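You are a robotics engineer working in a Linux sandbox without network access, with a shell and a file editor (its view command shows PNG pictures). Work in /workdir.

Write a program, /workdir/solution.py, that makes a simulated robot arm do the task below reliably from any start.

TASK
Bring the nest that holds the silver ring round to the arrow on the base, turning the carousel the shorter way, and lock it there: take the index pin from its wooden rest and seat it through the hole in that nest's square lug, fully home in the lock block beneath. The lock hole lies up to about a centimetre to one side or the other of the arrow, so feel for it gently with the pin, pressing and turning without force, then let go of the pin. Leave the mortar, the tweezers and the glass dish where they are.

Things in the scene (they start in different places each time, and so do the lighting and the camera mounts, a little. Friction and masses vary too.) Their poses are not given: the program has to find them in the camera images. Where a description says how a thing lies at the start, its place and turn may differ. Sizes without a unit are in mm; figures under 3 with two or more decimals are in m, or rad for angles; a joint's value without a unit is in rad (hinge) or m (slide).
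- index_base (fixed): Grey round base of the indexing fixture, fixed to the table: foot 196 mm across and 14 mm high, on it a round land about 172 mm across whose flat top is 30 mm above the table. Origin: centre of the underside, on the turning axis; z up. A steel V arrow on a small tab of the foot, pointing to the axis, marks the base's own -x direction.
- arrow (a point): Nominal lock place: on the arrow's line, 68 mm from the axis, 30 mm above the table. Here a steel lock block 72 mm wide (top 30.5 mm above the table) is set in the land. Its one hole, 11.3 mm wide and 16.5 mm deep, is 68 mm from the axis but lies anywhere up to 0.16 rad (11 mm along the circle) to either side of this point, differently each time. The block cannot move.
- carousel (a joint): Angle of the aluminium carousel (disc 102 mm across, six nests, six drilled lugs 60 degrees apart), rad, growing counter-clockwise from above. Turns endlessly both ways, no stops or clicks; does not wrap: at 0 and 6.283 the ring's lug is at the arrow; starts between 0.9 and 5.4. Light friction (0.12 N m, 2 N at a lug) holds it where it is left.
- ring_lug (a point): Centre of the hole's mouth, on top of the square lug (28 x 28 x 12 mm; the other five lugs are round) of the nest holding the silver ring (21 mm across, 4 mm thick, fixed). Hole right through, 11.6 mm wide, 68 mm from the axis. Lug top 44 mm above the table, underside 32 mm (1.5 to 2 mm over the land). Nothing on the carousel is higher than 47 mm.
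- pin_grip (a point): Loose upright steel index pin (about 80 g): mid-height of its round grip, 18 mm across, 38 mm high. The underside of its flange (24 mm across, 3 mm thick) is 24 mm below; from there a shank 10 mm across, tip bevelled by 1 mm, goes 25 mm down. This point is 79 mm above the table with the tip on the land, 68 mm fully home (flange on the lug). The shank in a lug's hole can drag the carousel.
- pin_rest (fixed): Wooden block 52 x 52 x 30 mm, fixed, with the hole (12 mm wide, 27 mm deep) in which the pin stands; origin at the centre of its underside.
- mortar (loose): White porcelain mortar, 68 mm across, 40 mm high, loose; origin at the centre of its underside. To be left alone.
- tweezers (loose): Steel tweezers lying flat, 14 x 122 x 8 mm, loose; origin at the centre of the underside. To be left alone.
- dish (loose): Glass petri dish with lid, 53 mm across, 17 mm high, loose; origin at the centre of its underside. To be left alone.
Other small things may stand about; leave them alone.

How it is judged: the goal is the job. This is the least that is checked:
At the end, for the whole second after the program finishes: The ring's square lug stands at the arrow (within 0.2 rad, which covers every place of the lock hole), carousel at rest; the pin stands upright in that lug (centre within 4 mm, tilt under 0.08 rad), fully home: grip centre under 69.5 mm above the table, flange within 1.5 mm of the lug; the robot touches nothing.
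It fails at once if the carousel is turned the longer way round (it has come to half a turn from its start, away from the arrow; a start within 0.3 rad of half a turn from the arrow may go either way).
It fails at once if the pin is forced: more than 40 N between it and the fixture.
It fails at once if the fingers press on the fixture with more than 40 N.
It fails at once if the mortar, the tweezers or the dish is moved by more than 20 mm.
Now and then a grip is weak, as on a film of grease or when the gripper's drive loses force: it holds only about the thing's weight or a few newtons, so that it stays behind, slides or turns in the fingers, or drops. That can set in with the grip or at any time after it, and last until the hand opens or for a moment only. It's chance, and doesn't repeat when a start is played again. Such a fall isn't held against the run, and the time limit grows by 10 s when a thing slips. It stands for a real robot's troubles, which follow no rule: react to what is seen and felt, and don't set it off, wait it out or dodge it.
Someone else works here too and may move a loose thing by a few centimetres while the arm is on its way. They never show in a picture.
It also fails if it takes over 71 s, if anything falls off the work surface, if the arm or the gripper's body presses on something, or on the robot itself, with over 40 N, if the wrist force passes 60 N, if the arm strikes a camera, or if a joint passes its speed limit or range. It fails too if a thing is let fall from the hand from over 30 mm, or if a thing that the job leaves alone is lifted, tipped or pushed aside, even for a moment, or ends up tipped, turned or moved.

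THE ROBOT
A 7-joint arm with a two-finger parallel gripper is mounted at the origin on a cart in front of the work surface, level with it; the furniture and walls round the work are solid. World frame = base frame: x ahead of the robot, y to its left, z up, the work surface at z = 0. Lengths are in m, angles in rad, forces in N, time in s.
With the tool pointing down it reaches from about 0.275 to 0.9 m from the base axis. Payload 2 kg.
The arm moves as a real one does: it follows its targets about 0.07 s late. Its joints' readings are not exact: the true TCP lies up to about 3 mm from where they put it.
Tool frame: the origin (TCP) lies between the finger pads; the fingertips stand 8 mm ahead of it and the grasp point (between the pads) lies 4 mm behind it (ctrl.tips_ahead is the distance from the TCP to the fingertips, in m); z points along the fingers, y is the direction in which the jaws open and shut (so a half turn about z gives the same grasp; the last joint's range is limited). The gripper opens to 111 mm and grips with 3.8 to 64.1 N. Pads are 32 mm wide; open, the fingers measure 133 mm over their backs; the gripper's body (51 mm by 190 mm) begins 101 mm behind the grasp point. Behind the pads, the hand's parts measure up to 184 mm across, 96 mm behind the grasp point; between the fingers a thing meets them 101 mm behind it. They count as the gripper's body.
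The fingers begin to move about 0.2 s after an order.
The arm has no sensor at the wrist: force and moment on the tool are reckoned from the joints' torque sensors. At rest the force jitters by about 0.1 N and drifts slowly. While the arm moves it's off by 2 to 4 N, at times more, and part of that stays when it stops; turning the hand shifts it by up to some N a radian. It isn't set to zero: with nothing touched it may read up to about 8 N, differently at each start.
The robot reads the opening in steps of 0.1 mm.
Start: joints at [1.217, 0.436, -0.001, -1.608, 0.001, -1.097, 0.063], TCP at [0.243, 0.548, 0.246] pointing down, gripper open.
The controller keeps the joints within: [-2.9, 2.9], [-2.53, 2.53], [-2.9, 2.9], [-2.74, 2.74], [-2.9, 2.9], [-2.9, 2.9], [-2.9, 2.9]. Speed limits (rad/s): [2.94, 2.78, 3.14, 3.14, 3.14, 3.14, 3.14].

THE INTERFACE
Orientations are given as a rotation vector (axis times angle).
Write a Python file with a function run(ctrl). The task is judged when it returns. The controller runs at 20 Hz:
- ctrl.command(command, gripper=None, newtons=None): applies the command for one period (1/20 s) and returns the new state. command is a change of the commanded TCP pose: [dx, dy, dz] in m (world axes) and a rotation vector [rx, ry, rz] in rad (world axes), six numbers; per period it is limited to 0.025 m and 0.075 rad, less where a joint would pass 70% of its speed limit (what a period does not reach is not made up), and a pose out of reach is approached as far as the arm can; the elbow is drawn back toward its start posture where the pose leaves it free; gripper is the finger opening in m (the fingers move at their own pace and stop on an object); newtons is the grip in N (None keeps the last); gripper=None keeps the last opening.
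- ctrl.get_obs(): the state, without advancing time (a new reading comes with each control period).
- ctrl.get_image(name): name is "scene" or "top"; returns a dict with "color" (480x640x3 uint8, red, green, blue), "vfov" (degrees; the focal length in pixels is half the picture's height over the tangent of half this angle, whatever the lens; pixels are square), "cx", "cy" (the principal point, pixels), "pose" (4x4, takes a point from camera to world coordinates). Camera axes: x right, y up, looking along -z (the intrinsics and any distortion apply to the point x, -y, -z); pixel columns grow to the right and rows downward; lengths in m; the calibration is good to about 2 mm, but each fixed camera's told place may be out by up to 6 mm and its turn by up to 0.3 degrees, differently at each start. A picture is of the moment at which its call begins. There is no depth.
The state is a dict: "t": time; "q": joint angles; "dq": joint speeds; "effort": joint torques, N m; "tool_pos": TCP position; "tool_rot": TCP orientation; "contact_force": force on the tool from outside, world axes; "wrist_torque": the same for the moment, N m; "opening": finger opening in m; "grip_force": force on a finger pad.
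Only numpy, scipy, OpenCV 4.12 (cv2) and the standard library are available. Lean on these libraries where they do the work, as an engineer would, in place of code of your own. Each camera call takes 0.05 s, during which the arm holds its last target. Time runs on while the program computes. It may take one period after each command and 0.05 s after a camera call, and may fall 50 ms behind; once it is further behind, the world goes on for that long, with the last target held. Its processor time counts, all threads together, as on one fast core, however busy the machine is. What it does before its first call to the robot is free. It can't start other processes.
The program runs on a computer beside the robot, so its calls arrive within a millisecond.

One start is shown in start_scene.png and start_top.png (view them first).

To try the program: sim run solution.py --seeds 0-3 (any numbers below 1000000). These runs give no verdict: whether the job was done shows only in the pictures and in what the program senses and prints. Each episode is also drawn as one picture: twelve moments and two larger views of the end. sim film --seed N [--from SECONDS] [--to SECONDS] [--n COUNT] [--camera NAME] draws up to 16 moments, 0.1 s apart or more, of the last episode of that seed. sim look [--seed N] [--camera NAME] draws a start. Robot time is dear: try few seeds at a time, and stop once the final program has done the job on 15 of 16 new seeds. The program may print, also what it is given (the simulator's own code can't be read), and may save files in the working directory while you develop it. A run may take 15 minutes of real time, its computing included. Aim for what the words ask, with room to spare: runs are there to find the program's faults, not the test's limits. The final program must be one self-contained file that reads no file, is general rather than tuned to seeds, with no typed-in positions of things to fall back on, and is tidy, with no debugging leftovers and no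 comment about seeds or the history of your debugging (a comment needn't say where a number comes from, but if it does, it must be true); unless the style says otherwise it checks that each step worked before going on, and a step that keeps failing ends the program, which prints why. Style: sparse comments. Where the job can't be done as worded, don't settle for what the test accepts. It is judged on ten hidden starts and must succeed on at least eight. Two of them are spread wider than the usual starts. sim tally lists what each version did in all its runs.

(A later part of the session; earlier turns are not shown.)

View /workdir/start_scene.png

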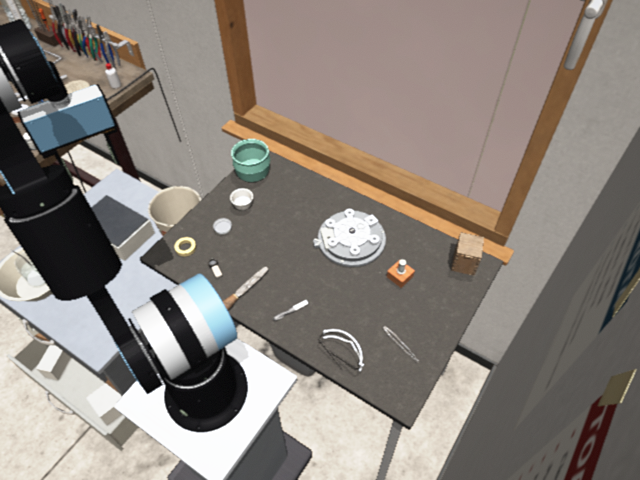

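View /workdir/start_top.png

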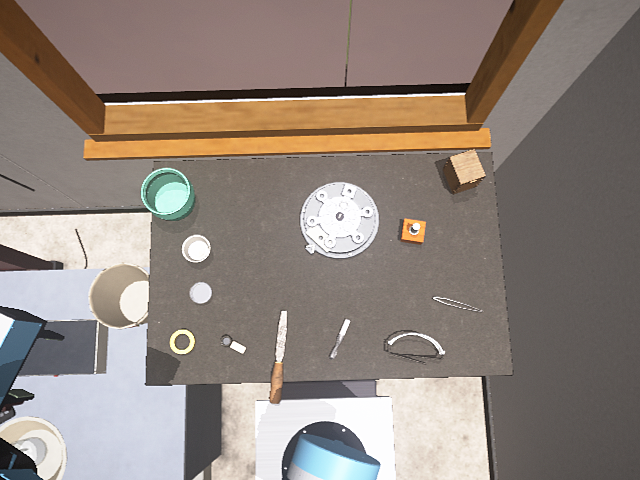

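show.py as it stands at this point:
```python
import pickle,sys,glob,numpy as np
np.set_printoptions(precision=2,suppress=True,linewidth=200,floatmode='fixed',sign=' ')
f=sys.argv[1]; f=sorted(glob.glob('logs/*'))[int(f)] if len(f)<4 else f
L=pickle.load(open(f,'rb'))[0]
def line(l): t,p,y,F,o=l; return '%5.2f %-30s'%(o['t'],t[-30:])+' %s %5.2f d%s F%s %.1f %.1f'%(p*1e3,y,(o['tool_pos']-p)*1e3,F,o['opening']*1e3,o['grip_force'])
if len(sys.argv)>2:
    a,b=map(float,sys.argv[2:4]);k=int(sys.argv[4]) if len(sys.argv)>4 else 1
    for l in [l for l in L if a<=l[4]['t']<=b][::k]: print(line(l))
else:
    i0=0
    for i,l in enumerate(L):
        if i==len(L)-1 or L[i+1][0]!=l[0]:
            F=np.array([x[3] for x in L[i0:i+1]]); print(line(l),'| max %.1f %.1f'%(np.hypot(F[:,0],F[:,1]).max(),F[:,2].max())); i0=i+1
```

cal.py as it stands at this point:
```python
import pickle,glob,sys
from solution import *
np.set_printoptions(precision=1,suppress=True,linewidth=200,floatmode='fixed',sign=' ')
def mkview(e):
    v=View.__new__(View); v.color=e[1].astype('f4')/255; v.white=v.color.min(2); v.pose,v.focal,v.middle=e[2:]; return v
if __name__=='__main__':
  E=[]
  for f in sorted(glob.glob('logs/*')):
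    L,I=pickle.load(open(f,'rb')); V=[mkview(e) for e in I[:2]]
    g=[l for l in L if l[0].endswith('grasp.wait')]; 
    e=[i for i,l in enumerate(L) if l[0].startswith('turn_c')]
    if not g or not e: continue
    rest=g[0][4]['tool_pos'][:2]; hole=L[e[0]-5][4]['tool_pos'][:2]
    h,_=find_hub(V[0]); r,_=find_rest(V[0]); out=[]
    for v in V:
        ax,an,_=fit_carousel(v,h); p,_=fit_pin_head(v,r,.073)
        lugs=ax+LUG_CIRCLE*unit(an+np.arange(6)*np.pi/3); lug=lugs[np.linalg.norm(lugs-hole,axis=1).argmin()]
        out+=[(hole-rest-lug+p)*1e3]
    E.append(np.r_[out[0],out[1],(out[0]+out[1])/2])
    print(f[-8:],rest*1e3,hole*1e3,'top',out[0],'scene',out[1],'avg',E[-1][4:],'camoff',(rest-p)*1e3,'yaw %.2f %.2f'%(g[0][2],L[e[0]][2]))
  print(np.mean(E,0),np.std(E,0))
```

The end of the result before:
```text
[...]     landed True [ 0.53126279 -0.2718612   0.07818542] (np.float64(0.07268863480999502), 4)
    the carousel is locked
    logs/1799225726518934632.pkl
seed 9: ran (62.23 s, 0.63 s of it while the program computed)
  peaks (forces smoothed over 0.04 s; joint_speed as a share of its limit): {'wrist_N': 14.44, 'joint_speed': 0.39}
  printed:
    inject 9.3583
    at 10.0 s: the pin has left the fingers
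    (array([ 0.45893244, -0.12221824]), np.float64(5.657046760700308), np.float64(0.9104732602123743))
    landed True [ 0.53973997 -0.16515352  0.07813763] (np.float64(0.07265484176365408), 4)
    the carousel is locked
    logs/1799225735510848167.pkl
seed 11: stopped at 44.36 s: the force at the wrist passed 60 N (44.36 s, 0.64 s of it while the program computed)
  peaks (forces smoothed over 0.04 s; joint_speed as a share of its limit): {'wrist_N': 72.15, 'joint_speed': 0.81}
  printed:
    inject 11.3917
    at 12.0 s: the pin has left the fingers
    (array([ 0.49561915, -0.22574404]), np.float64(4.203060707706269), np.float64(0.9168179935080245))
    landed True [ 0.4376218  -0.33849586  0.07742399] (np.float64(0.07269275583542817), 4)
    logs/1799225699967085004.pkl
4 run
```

```bash
cd /workdir; for f in 1799225758239918701 1799225726518934632 1799225735510848167 1799225699967085004; do python3 show.py logs/$f.pkl | grep -v "tare\|pinch\|probe.move\|wait" | awk '$1>16'| cut -c1-150; echo; done; python3 -c "
import pickle,cv2,numpy as np
from cal import *
R=[]
for f in '1799225758239918701 1799225726518934632 1799225735510848167 1799225699967085004'.split():
  L,I=pickle.load(open('logs/%s.pkl'%f,'rb')); V=[mkview(i) for i in I]; r=find_rest(V[0])[0]
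  R.append(np.hstack([v.plan(r,.03,.1,.0005,v.color).image for v in (V[0],V[4],V[1],V[5])]))
cv2.imwrite('z.png',(np.vstack(R)[...,::-1].clip(0,1)*255).astype('u1'))"; sim film --seed 11 --from 38 --to 44.3 --n 9
```

View /workdir/z.png

View /workdir/pics/part_8_11.png

```text
17.43 .fetch_again.stand_up._p.press [ 535.02  241.66   17.00]  1.81 d[ 1.05 -2.38  1.69] F[ 0.05  0.09  0.12] 34.0 0.0 | max 0.9 1.2
18.12 .fetch_again.stand_up._p.press [ 535.02  241.66   14.97]  1.81 d[ 0.90 -2.24 -0.21] F[-1.84  0.92  5.90] 33.9 5.8 | max 2.1 5.9
18.23 lock.fetch_again.stand_up.move [ 535.02  241.66   16.97]  1.81 d[ 0.91 -2.25 -2.18] F[-1.83  0.78  4.48] 33.9 5.1 | max 2.1 5.7
25.18 lock.fetch_again.stand_up.move [ 504.23  369.05  105.75] -0.93 d[ 2.49 -5.48 -3.62] F[ 2.86 -3.53 -4.87] 17.3 25.0 | max 4.5 -3.0
26.18 lock.fetch_again.stand_up.move [ 504.23  369.05   86.75] -0.93 d[ 0.53 -2.44 -1.75] F[ 2.30 -3.14 -3.54] 17.3 25.0 | max 4.3 -2.4
27.38 .fetch_again.stand_up._p.press [ 504.23  369.05   80.73] -0.93 d[ 0.92 -2.22 -0.78] F[-2.51  2.96  4.56] 17.3 25.0 | max 3.9 4.6
28.73 _again.stand_up.probe._p.press [ 506.02  366.64   80.47] -0.93 d[ 1.05 -2.11 -0.56] F[-2.40  3.52  4.50] 17.3 25.0 | max 4.3 4.5
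29.93 _again.stand_up.probe._p.press [ 502.44  371.45   80.46] -0.93 d[ 1.13 -2.16 -0.40] F[-2.76  3.47  4.60] 17.3 25.0 | max 4.4 4.6
31.07 _again.stand_up.probe._p.press [ 501.25  368.70   80.70] -0.93 d[ 0.90 -2.21 -0.56] F[-2.33  2.90  3.82] 17.3 25.0 | max 3.7 3.8
32.17 _again.stand_up.probe._p.press [ 503.04  366.29   80.74] -0.93 d[ 0.87 -2.18 -0.59] F[-2.39  3.17  4.31] 17.3 25.0 | max 4.4 4.8
34.08 _again.stand_up.probe._p.press [ 507.21  369.39   75.98] -0.93 d[ 0.63 -2.42 -1.05] F[-0.78  0.64  1.18] 17.3 25.0 | max 1.0 1.3
34.77 .fetch_again.stand_up._p.press [ 507.21  369.39   65.48] -0.93 d[ 1.03 -2.38 -0.39] F[-0.71  0.62  1.12] 17.3 25.0 | max 1.2 1.6
35.77 lock.fetch_again.stand_up.move [ 507.21  369.39  120.00] -0.93 d[ 2.35 -2.40  0.45] F[-1.66  1.67  3.30] 40.0 0.0 | max 6.3 11.9
38.83 etch_again.fetch.take_pin.move [ 501.08  373.28   43.00]  0.54 d[-0.41 -3.20 -3.19] F[-5.52  6.89 -0.58] 50.0 0.0 | max 8.8 2.7
41.88 e_pin.grasp.centre_on_pin.move [ 500.58  374.11   43.00]  2.11 d[ 1.07 -2.82 -2.52] F[ 1.34 -2.34  0.79] 50.0 0.0 | max 2.9 1.6
43.83 etch_again.fetch.take_pin.move [ 500.58  374.11  107.00]  2.11 d[ 1.76 -2.04 -0.12] F[-0.24  0.44 -1.34] 17.4 25.0 | max 2.1 5.7
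46.08 tch_again.fetch.enter_lug.move [620.68 -84.45 107.00]  2.11 d[ 0.11 -4.76 -2.05] F[-0.79  0.28 -2.51] 17.4 25.0 | max 1.1 0.4
46.83 tch_again.fetch.enter_lug.move [620.68 -84.45  85.00]  2.11 d[ 0.50 -2.28 -1.66] F[ 1.05  0.11  1.23] 17.8 4.0 | max 1.1 1.6
48.98 again.fetch.enter_lug._p.press [620.68 -84.45  73.60]  2.11 d[ 1.19 -2.42 -0.85] F[ 0.35 -0.63  0.19] 17.8 4.0 | max 0.8 0.7
50.67 .enter_lug.touch_down._p.press [620.68 -84.45  65.70]  2.11 d[ 1.38 -2.53 -0.19] F[-0.21  0.10 11.96] 17.8 6.6 | max 1.1 12.0
50.83 etch.enter_lug.touch_down.move [620.68 -84.45  67.51]  2.11 d[ 1.38 -2.53 -1.95] F[-0.21 -0.03 10.10] 17.3 30.1 | max 0.3 12.1
55.88 lock.turn_carousel.swing       [ 540.25   23.74   67.51] -0.81 d[-0.12 -3.92 -1.57] F[-0.30 -1.72  2.59] 17.4 29.2 | max 3.6 7.3
56.48 lock.feel_for_hole._p.press    [ 540.25   23.74   66.71] -0.81 d[ 1.18 -2.83 -0.79] F[-0.80 -0.15  7.10] 17.4 29.3 | max 0.8 7.9
61.23 lock.feel_for_hole.swing       [ 564.70   37.75   67.05] -1.23 d[-10.52  -6.48  -2.80] F[-13.76  -6.14   7.03] 17.6 28.4 | max 15.1 9.4
63.38 fetch_again.regrip_in_lug.move [ 564.70   37.75   80.51]  0.34 d[ 1.36 -2.90 -1.00] F[-2.02  3.29  1.63] 50.0 0.0 | max 4.4 2.7
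64.62 h_again.regrip_in_lug._p.press [ 564.70   37.75   68.51]  0.34 d[ 1.02 -2.38 -0.58] F[ 0.16 -0.26  0.41] 50.0 0.0 | max 0.5 0.8
67.38 n_lug.grasp.centre_on_pin.move [ 564.70   37.75   68.51] -1.23 d[ 0.84 -1.92 -1.86] F[ 2.12  0.80 -1.12] 50.0 0.0 | max 2.3 0.3
71.83 rip_in_lug.touch_down._p.press [ 556.06   34.70   63.85] -1.23 d[ 0.53 -2.86 -0.69] F[-4.49 -1.20  8.75] 20.0 4.3 | max 4.7 8.9
71.97 .regrip_in_lug.touch_down.move [ 556.06   34.70   67.51] -1.23 d[-1.02 -3.27 -4.35] F[-5.28 -1.76 -3.15] 18.2 24.3 | max 6.8 8.7
73.03 lock.turn_carousel.swing       [ 532.37   20.63   67.51] -0.82 d[ 13.26   3.89   0.91] F[10.95 10.27 -5.00] 18.7 25.4 | max 15.0 -0.1
75.17 fetch_again.regrip_in_lug.move [ 532.37   20.63   80.51]  0.75 d[ 1.28 -2.73 -1.21] F[-2.22 -1.22  0.17] 50.0 0.0 | max 2.5 1.8
76.42 h_again.regrip_in_lug._p.press [ 532.37   20.63   68.51]  0.75 d[ 1.01 -2.39 -0.58] F[-0.19 -0.13  0.18] 50.0 0.0 | max 0.2 0.4

18.25 .fetch_again.stand_up._p.press [ 577.54 -150.75   14.50]  1.22 d[ 0.25  0.42  3.69] F[ 0.40 -1.20  1.23] 34.0 0.0 | max 1.3 1.2
18.95 .fetch_again.stand_up._p.press [ 577.54 -150.75   11.99]  1.22 d[ 0.41  0.33  1.49] F[-2.16 -1.04  7.30] 34.0 3.7 | max 2.4 7.3
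19.05 lock.fetch_again.stand_up.move [ 577.54 -150.75   13.99]  1.22 d[ 0.42  0.38 -0.46] F[-1.57 -0.73  4.82] 34.0 2.6 | max 2.6 7.1
26.40 lock.fetch_again.stand_up.move [ 531.21 -271.90  105.69] -2.05 d[ 0.15  1.52 -2.03] F[-4.77  0.45  5.36] 17.4 25.0 | max 5.1 5.4
27.40 lock.fetch_again.stand_up.move [ 531.21 -271.90   86.69] -2.05 d[ 0.00  0.46  1.07] F[-5.43  0.61  6.25] 17.4 25.0 | max 5.6 6.8
29.15 .fetch_again.stand_up._p.press [ 531.21 -271.90   76.29] -2.05 d[ 0.05  0.04  1.89] F[-2.12 -5.34  5.38] 17.4 25.0 | max 5.7 5.4
30.30 _again.stand_up.probe._p.press [ 532.61 -269.24   77.49] -2.05 d[ 0.44  0.29  1.08] F[-1.64 -1.80  3.15] 17.4 25.0 | max 2.4 3.2
31.25 _again.stand_up.probe._p.press [ 529.82 -274.56   77.27] -2.05 d[ 0.31  0.32  1.20] F[-2.09 -2.42  3.85] 17.4 25.0 | max 3.2 3.9
32.25 _again.stand_up.probe._p.press [ 532.82 -274.43   77.04] -2.05 d[ 0.38  0.18  1.53] F[-1.97 -3.72  4.93] 17.4 25.0 | max 4.2 4.9
33.20 _again.stand_up.probe._p.press [ 534.21 -271.78   77.26] -2.05 d[ 0.05  0.30  1.38] F[-1.94 -2.82  3.93] 17.4 25.0 | max 3.4 3.9
34.15 _again.stand_up.probe._p.press [ 529.61 -269.36   77.28] -2.05 d[ 0.46  0.31  1.33] F[-2.33 -2.82  4.93] 17.4 25.0 | max 3.7 4.9
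36.00 _again.stand_up.probe._p.press [ 528.22 -272.02   71.79] -2.05 d[ 0.02  0.39  1.11] F[ 0.18  0.08 -0.82] 17.4 25.0 | max 0.4 -0.0
36.55 .fetch_again.stand_up._p.press [ 528.22 -272.02   63.54] -2.05 d[ 0.11  0.39  1.57] F[ 0.25 -0.19 -1.13] 17.4 25.0 | max 0.3 -0.5
37.60 lock.fetch_again.stand_up.move [ 528.22 -272.02  120.00] -2.05 d[ 1.30  0.68  2.42] F[-0.13 -1.56  0.07] 40.0 0.0 | max 2.2 0.5
40.30 etch_again.fetch.take_pin.move [ 528.40 -277.26   43.00] -1.69 d[-0.87  1.05 -0.97] F[ 1.83 -3.97 -4.76] 50.0 0.0 | max 5.5 -0.3
43.05 e_pin.grasp.centre_on_pin.move [ 528.40 -277.26   43.00] -0.12 d[ 0.00  0.14 -0.32] F[ 2.06 -0.33  0.26] 50.0 0.0 | max 3.1 0.5
45.00 etch_again.fetch.take_pin.move [ 528.40 -277.26  107.00] -0.12 d[ 1.01 -0.09  1.88] F[ 0.44  0.51 -1.22] 17.4 25.0 | max 1.2 1.6
46.50 tch_again.fetch.enter_lug.move [627.39 -16.01 107.00] -0.12 d[ 0.16  3.61 -0.05] F[ 0.36  0.70 -2.42] 17.4 25.0 | max 1.6 -1.2
47.25 tch_again.fetch.enter_lug.move [627.39 -16.01  85.00] -0.12 d[-0.29  0.41  0.33] F[ 0.05 -0.18 -0.82] 17.8 4.0 | max 0.5 0.6
49.80 again.fetch.enter_lug._p.press [627.01 -16.12  71.96] -0.12 d[ 0.05  0.41  0.98] F[-0.25  0.24  0.16] 17.8 4.0 | max 1.7 8.1
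51.40 .enter_lug.touch_down._p.press [627.01 -16.12  63.47] -0.12 d[ 1.21  0.22  2.07] F[-0.80  1.18 11.69] 17.8 6.5 | max 1.5 11.7
51.55 etch.enter_lug.touch_down.move [627.01 -16.12  67.55] -0.12 d[ 1.12  0.24 -1.83] F[ 0.50  0.53  1.38] 17.4 28.2 | max 1.4 10.7
56.35 lock.turn_carousel.swing       [ 497.56   27.87   67.55]  2.64 d[ 0.97  0.35  1.18] F[-0.28  2.71  0.85] 17.4 27.8 | max 3.7 2.1
57.40 lock.feel_for_hole._p.press    [ 497.56   27.87   65.08]  2.64 d[ 0.58  0.43  1.07] F[-0.21  0.39  5.51] 17.4 28.2 | max 0.8 6.7
59.20 lock.feel_for_hole.swing       [ 493.96   20.96   62.60]  2.69 d[ 0.22  0.29  0.93] F[ 0.17 -0.61  0.04] 17.4 27.8 | max 3.7 6.4
61.00 lock.seat._p.press             [ 493.83   20.90   53.30]  2.69 d[ 0.61  0.32  1.27] F[-1.70 -0.25  8.86] 17.8 6.9 | max 1.7 8.9
61.10 lock.seat.move                 [ 493.83   20.90   53.60]  2.69 d[ 0.63  0.33  0.98] F[-1.90 -0.37  7.55] 17.8 6.7 | max 1.9 9.2
62.55 lock.seat.move                 [ 493.83   20.90  140.00]  2.69 d[ 0.91  0.52  1.59] F[-3.04 -0.84 -1.28] 50.0 0.0 | max 3.7 -0.8

17.68 .fetch_again.stand_up._p.press [ 452.10 -120.91   14.50] -0.63 d[ 0.26  0.42  3.70] F[-0.08  0.79  1.29] 34.0 0.0 | max 0.8 1.3
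18.33 .fetch_again.stand_up._p.press [ 452.10 -120.91   12.27] -0.63 d[-0.19  0.37  0.84] F[ 1.71 -0.67 10.88] 34.0 5.4 | max 1.8 10.9
18.43 lock.fetch_again.stand_up.move [ 452.10 -120.91   14.27] -0.63 d[-0.23  0.39 -0.82] F[ 0.33 -0.06  0.52] 34.0 0.5 | max 1.4 9.2
24.73 lock.fetch_again.stand_up.move [ 539.62 -165.20  105.65]  1.26 d[ 0.03  2.88 -2.70] F[ 3.12  3.50 -2.98] 17.3 24.9 | max 5.0 -0.3
25.73 lock.fetch_again.stand_up.move [ 539.62 -165.20   86.65]  1.26 d[-0.17 -0.06  0.94] F[ 3.42  3.92 -3.08] 17.3 24.9 | max 5.3 -2.3
27.38 .fetch_again.stand_up._p.press [ 539.62 -165.20   76.65]  1.26 d[ 0.12  0.04  1.49] F[-0.58 -3.81  4.38] 17.3 24.9 | max 3.9 4.5
28.73 _again.stand_up.probe._p.press [ 540.53 -162.34   77.11]  1.26 d[ 0.10  0.35  1.26] F[-1.16 -2.74  3.70] 17.3 24.9 | max 3.0 3.7
29.83 _again.stand_up.probe._p.press [ 538.71 -168.05   76.88]  1.26 d[ 0.22  0.19  0.98] F[-0.96 -1.59  3.24] 17.3 24.9 | max 2.6 3.9
30.88 _again.stand_up.probe._p.press [ 541.64 -167.41   76.93]  1.26 d[-0.05  0.19  1.31] F[-1.24 -3.74  4.99] 17.3 24.9 | max 4.9 5.8
31.98 _again.stand_up.probe._p.press [ 542.55 -164.56   76.68]  1.26 d[ 0.08  0.30  1.55] F[-1.20 -5.94  6.44] 17.3 24.9 | max 6.1 6.4
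32.98 _again.stand_up.probe._p.press [ 537.60 -162.98   77.14]  1.26 d[ 0.15  0.25  1.17] F[-1.28 -2.97  4.27] 17.3 24.9 | max 3.2 4.3
34.88 _again.stand_up.probe._p.press [ 536.69 -165.84   71.90]  1.26 d[ 0.34  0.36  1.08] F[-0.21 -0.08  0.06] 17.3 24.9 | max 0.4 0.6
35.43 .fetch_again.stand_up._p.press [ 536.69 -165.84   63.65]  1.26 d[ 0.27  0.38  1.60] F[ 0.19  0.17  0.23] 17.3 24.9 | max 0.6 0.2
36.48 lock.fetch_again.stand_up.move [ 536.69 -165.84  120.00]  1.26 d[ 1.03  1.01  2.18] F[-0.10 -1.28  3.17] 40.0 0.0 | max 2.1 3.6
39.18 etch_again.fetch.take_pin.move [ 537.65 -171.39   43.00]  0.94 d[-0.94  0.85 -0.93] F[-2.66 -4.63  2.71] 50.0 0.0 | max 5.3 3.6
41.93 e_pin.grasp.centre_on_pin.move [ 537.65 -171.39   43.00] -0.63 d[ 0.41  0.60  0.06] F[ 1.53 -0.32  0.11] 50.0 0.0 | max 2.1 0.4
43.88 etch_again.fetch.take_pin.move [ 537.65 -171.39  107.00] -0.63 d[ 1.06  0.52  1.81] F[-0.08 -0.38 -1.41] 17.4 25.0 | max 2.2 -0.7
45.13 tch_again.fetch.enter_lug.move [ 464.13   40.26  107.00] -0.63 d[-0.53  3.15  1.08] F[-0.05  0.26 -1.13] 17.4 25.0 | max 0.7 -0.6
45.88 tch_again.fetch.enter_lug.move [ 464.13   40.26   85.00] -0.63 d[-0.34  0.03  0.51] F[-0.09  0.31 -0.43] 17.8 4.0 | max 0.7 0.8
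48.33 again.fetch.enter_lug._p.press [ 463.54   39.83   71.80] -0.63 d[ 0.31  0.47  1.07] F[-0.81 -0.46  1.06] 17.8 4.0 | max 1.6 6.9
50.18 .enter_lug.touch_down._p.press [ 463.54   39.83   63.97] -0.63 d[ 0.87  0.05  1.50] F[-1.12 -0.89 13.28] 17.8 6.5 | max 1.4 13.3
50.33 etch.enter_lug.touch_down.move [ 463.54   39.83   67.47] -0.63 d[ 0.78 -0.00 -1.82] F[ 0.63 -0.07  0.96] 17.3 28.8 | max 1.5 15.8
52.58 lock.turn_carousel.swing       [457.47 -30.03  67.47]  0.45 d[-0.32  0.32  0.98] F[-1.37  0.98 -1.54] 17.4 28.4 | max 2.2 1.1
53.58 lock.feel_for_hole._p.press    [457.47 -30.03  65.10]  0.45 d[ 0.28  0.44  0.98] F[-0.88  0.80  7.25] 17.4 28.8 | max 1.4 8.5
57.68 lock.feel_for_hole.swing       [469.01 -46.76  62.48]  0.75 d[ 0.30  0.30  0.96] F[-0.90  0.45  1.38] 17.4 28.1 | max 5.2 9.3
59.38 lock.seat._p.press             [469.00 -46.75  53.52]  0.75 d[ 0.25  0.35  1.14] F[-1.62  0.41  9.43] 17.8 5.1 | max 1.7 9.7
59.48 lock.seat.move                 [469.00 -46.75  53.82]  0.75 d[ 0.26  0.35  0.86] F[-1.72  0.41  7.84] 17.8 5.0 | max 1.8 9.6
60.93 lock.seat.move                 [469.00 -46.75 140.00]  0.75 d[ 0.95  0.48  1.57] F[ 0.76  0.19  1.73] 50.0 0.0 | max 1.1 1.9

18.09 lock.fetch_again.stand_up.move [ 506.90 -223.88  107.00]  1.06 d[-2.59 -1.12 -1.24] F[ 0.51  1.89 -0.82] 34.0 0.0 | max 2.2 1.6
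20.54 .fetch_again.stand_up._p.press [ 506.90 -223.88   14.50]  1.06 d[ 0.26  0.41  3.70] F[ 0.34  0.17  1.10] 34.0 0.0 | max 0.6 1.8
21.29 .fetch_again.stand_up._p.press [ 506.90 -223.88   12.02]  1.06 d[ 0.35  0.28  1.39] F[-2.63 -1.50  9.55] 34.0 4.4 | max 3.0 9.6
21.39 lock.fetch_again.stand_up.move [ 506.90 -223.88   14.02]  1.06 d[ 0.35  0.33 -0.51] F[-1.36 -1.21  6.10] 34.0 2.7 | max 2.5 8.1
28.74 lock.fetch_again.stand_up.move [ 437.60 -338.66  105.69] -2.24 d[ 0.41  1.53 -2.00] F[ 1.62 -0.97 -5.56] 17.4 25.0 | max 3.4 0.6
29.74 lock.fetch_again.stand_up.move [ 437.60 -338.66   86.69] -2.24 d[ 0.04  0.49  1.10] F[ 1.71 -0.51 -5.31] 17.4 25.0 | max 2.0 -3.8
31.54 .fetch_again.stand_up._p.press [ 437.60 -338.66   75.89] -2.24 d[ 0.03  0.16  1.54] F[-2.45 -3.41  4.81] 17.4 25.0 | max 4.2 4.8
32.79 _again.stand_up.probe._p.press [ 439.46 -336.30   76.36] -2.24 d[ 0.18  0.18  1.41] F[-2.22 -2.73  4.14] 17.4 25.0 | max 3.5 4.1
33.89 _again.stand_up.probe._p.press [ 435.73 -341.01   76.12] -2.24 d[ 0.24  0.19  1.44] F[-2.47 -3.06  4.46] 17.4 25.0 | max 3.9 4.5
34.94 _again.stand_up.probe._p.press [ 438.70 -341.44   76.37] -2.24 d[ 0.27  0.19  1.47] F[-2.31 -3.55  4.41] 17.4 25.0 | max 4.2 4.4
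35.99 _again.stand_up.probe._p.press [ 440.56 -339.09   76.37] -2.24 d[ 0.13  0.19  1.50] F[-3.14 -3.49  5.18] 17.4 25.0 | max 4.7 5.2
37.04 _again.stand_up.probe._p.press [ 436.49 -335.87   76.37] -2.24 d[ 0.24  0.20  1.43] F[-2.70 -3.24  4.84] 17.4 25.0 | max 4.2 4.8
38.94 _again.stand_up.probe._p.press [ 434.63 -338.22   71.14] -2.24 d[-0.12  0.44  1.20] F[ 0.28 -0.37  1.11] 17.4 25.0 | max 0.5 1.3
39.44 .fetch_again.stand_up._p.press [ 434.63 -338.22   63.64] -2.24 d[ 0.11  0.42  1.56] F[ 0.50 -0.35  1.19] 17.4 25.0 | max 0.6 1.5
40.49 lock.fetch_again.stand_up.move [ 434.63 -338.22  120.00] -2.24 d[ 1.33  0.55  2.25] F[-0.55 -1.06  1.44] 40.0 0.0 | max 1.5 2.2
44.34 etch_again.fetch.take_pin.move [ 433.87 -343.36   43.19]  0.85 d[-11.12   1.08  -8.58] F[ -2.81  -1.39 101.71] 50.0 49.3 | max 3.5 101.7

picture: /workdir/pics/part_8_11.png
```

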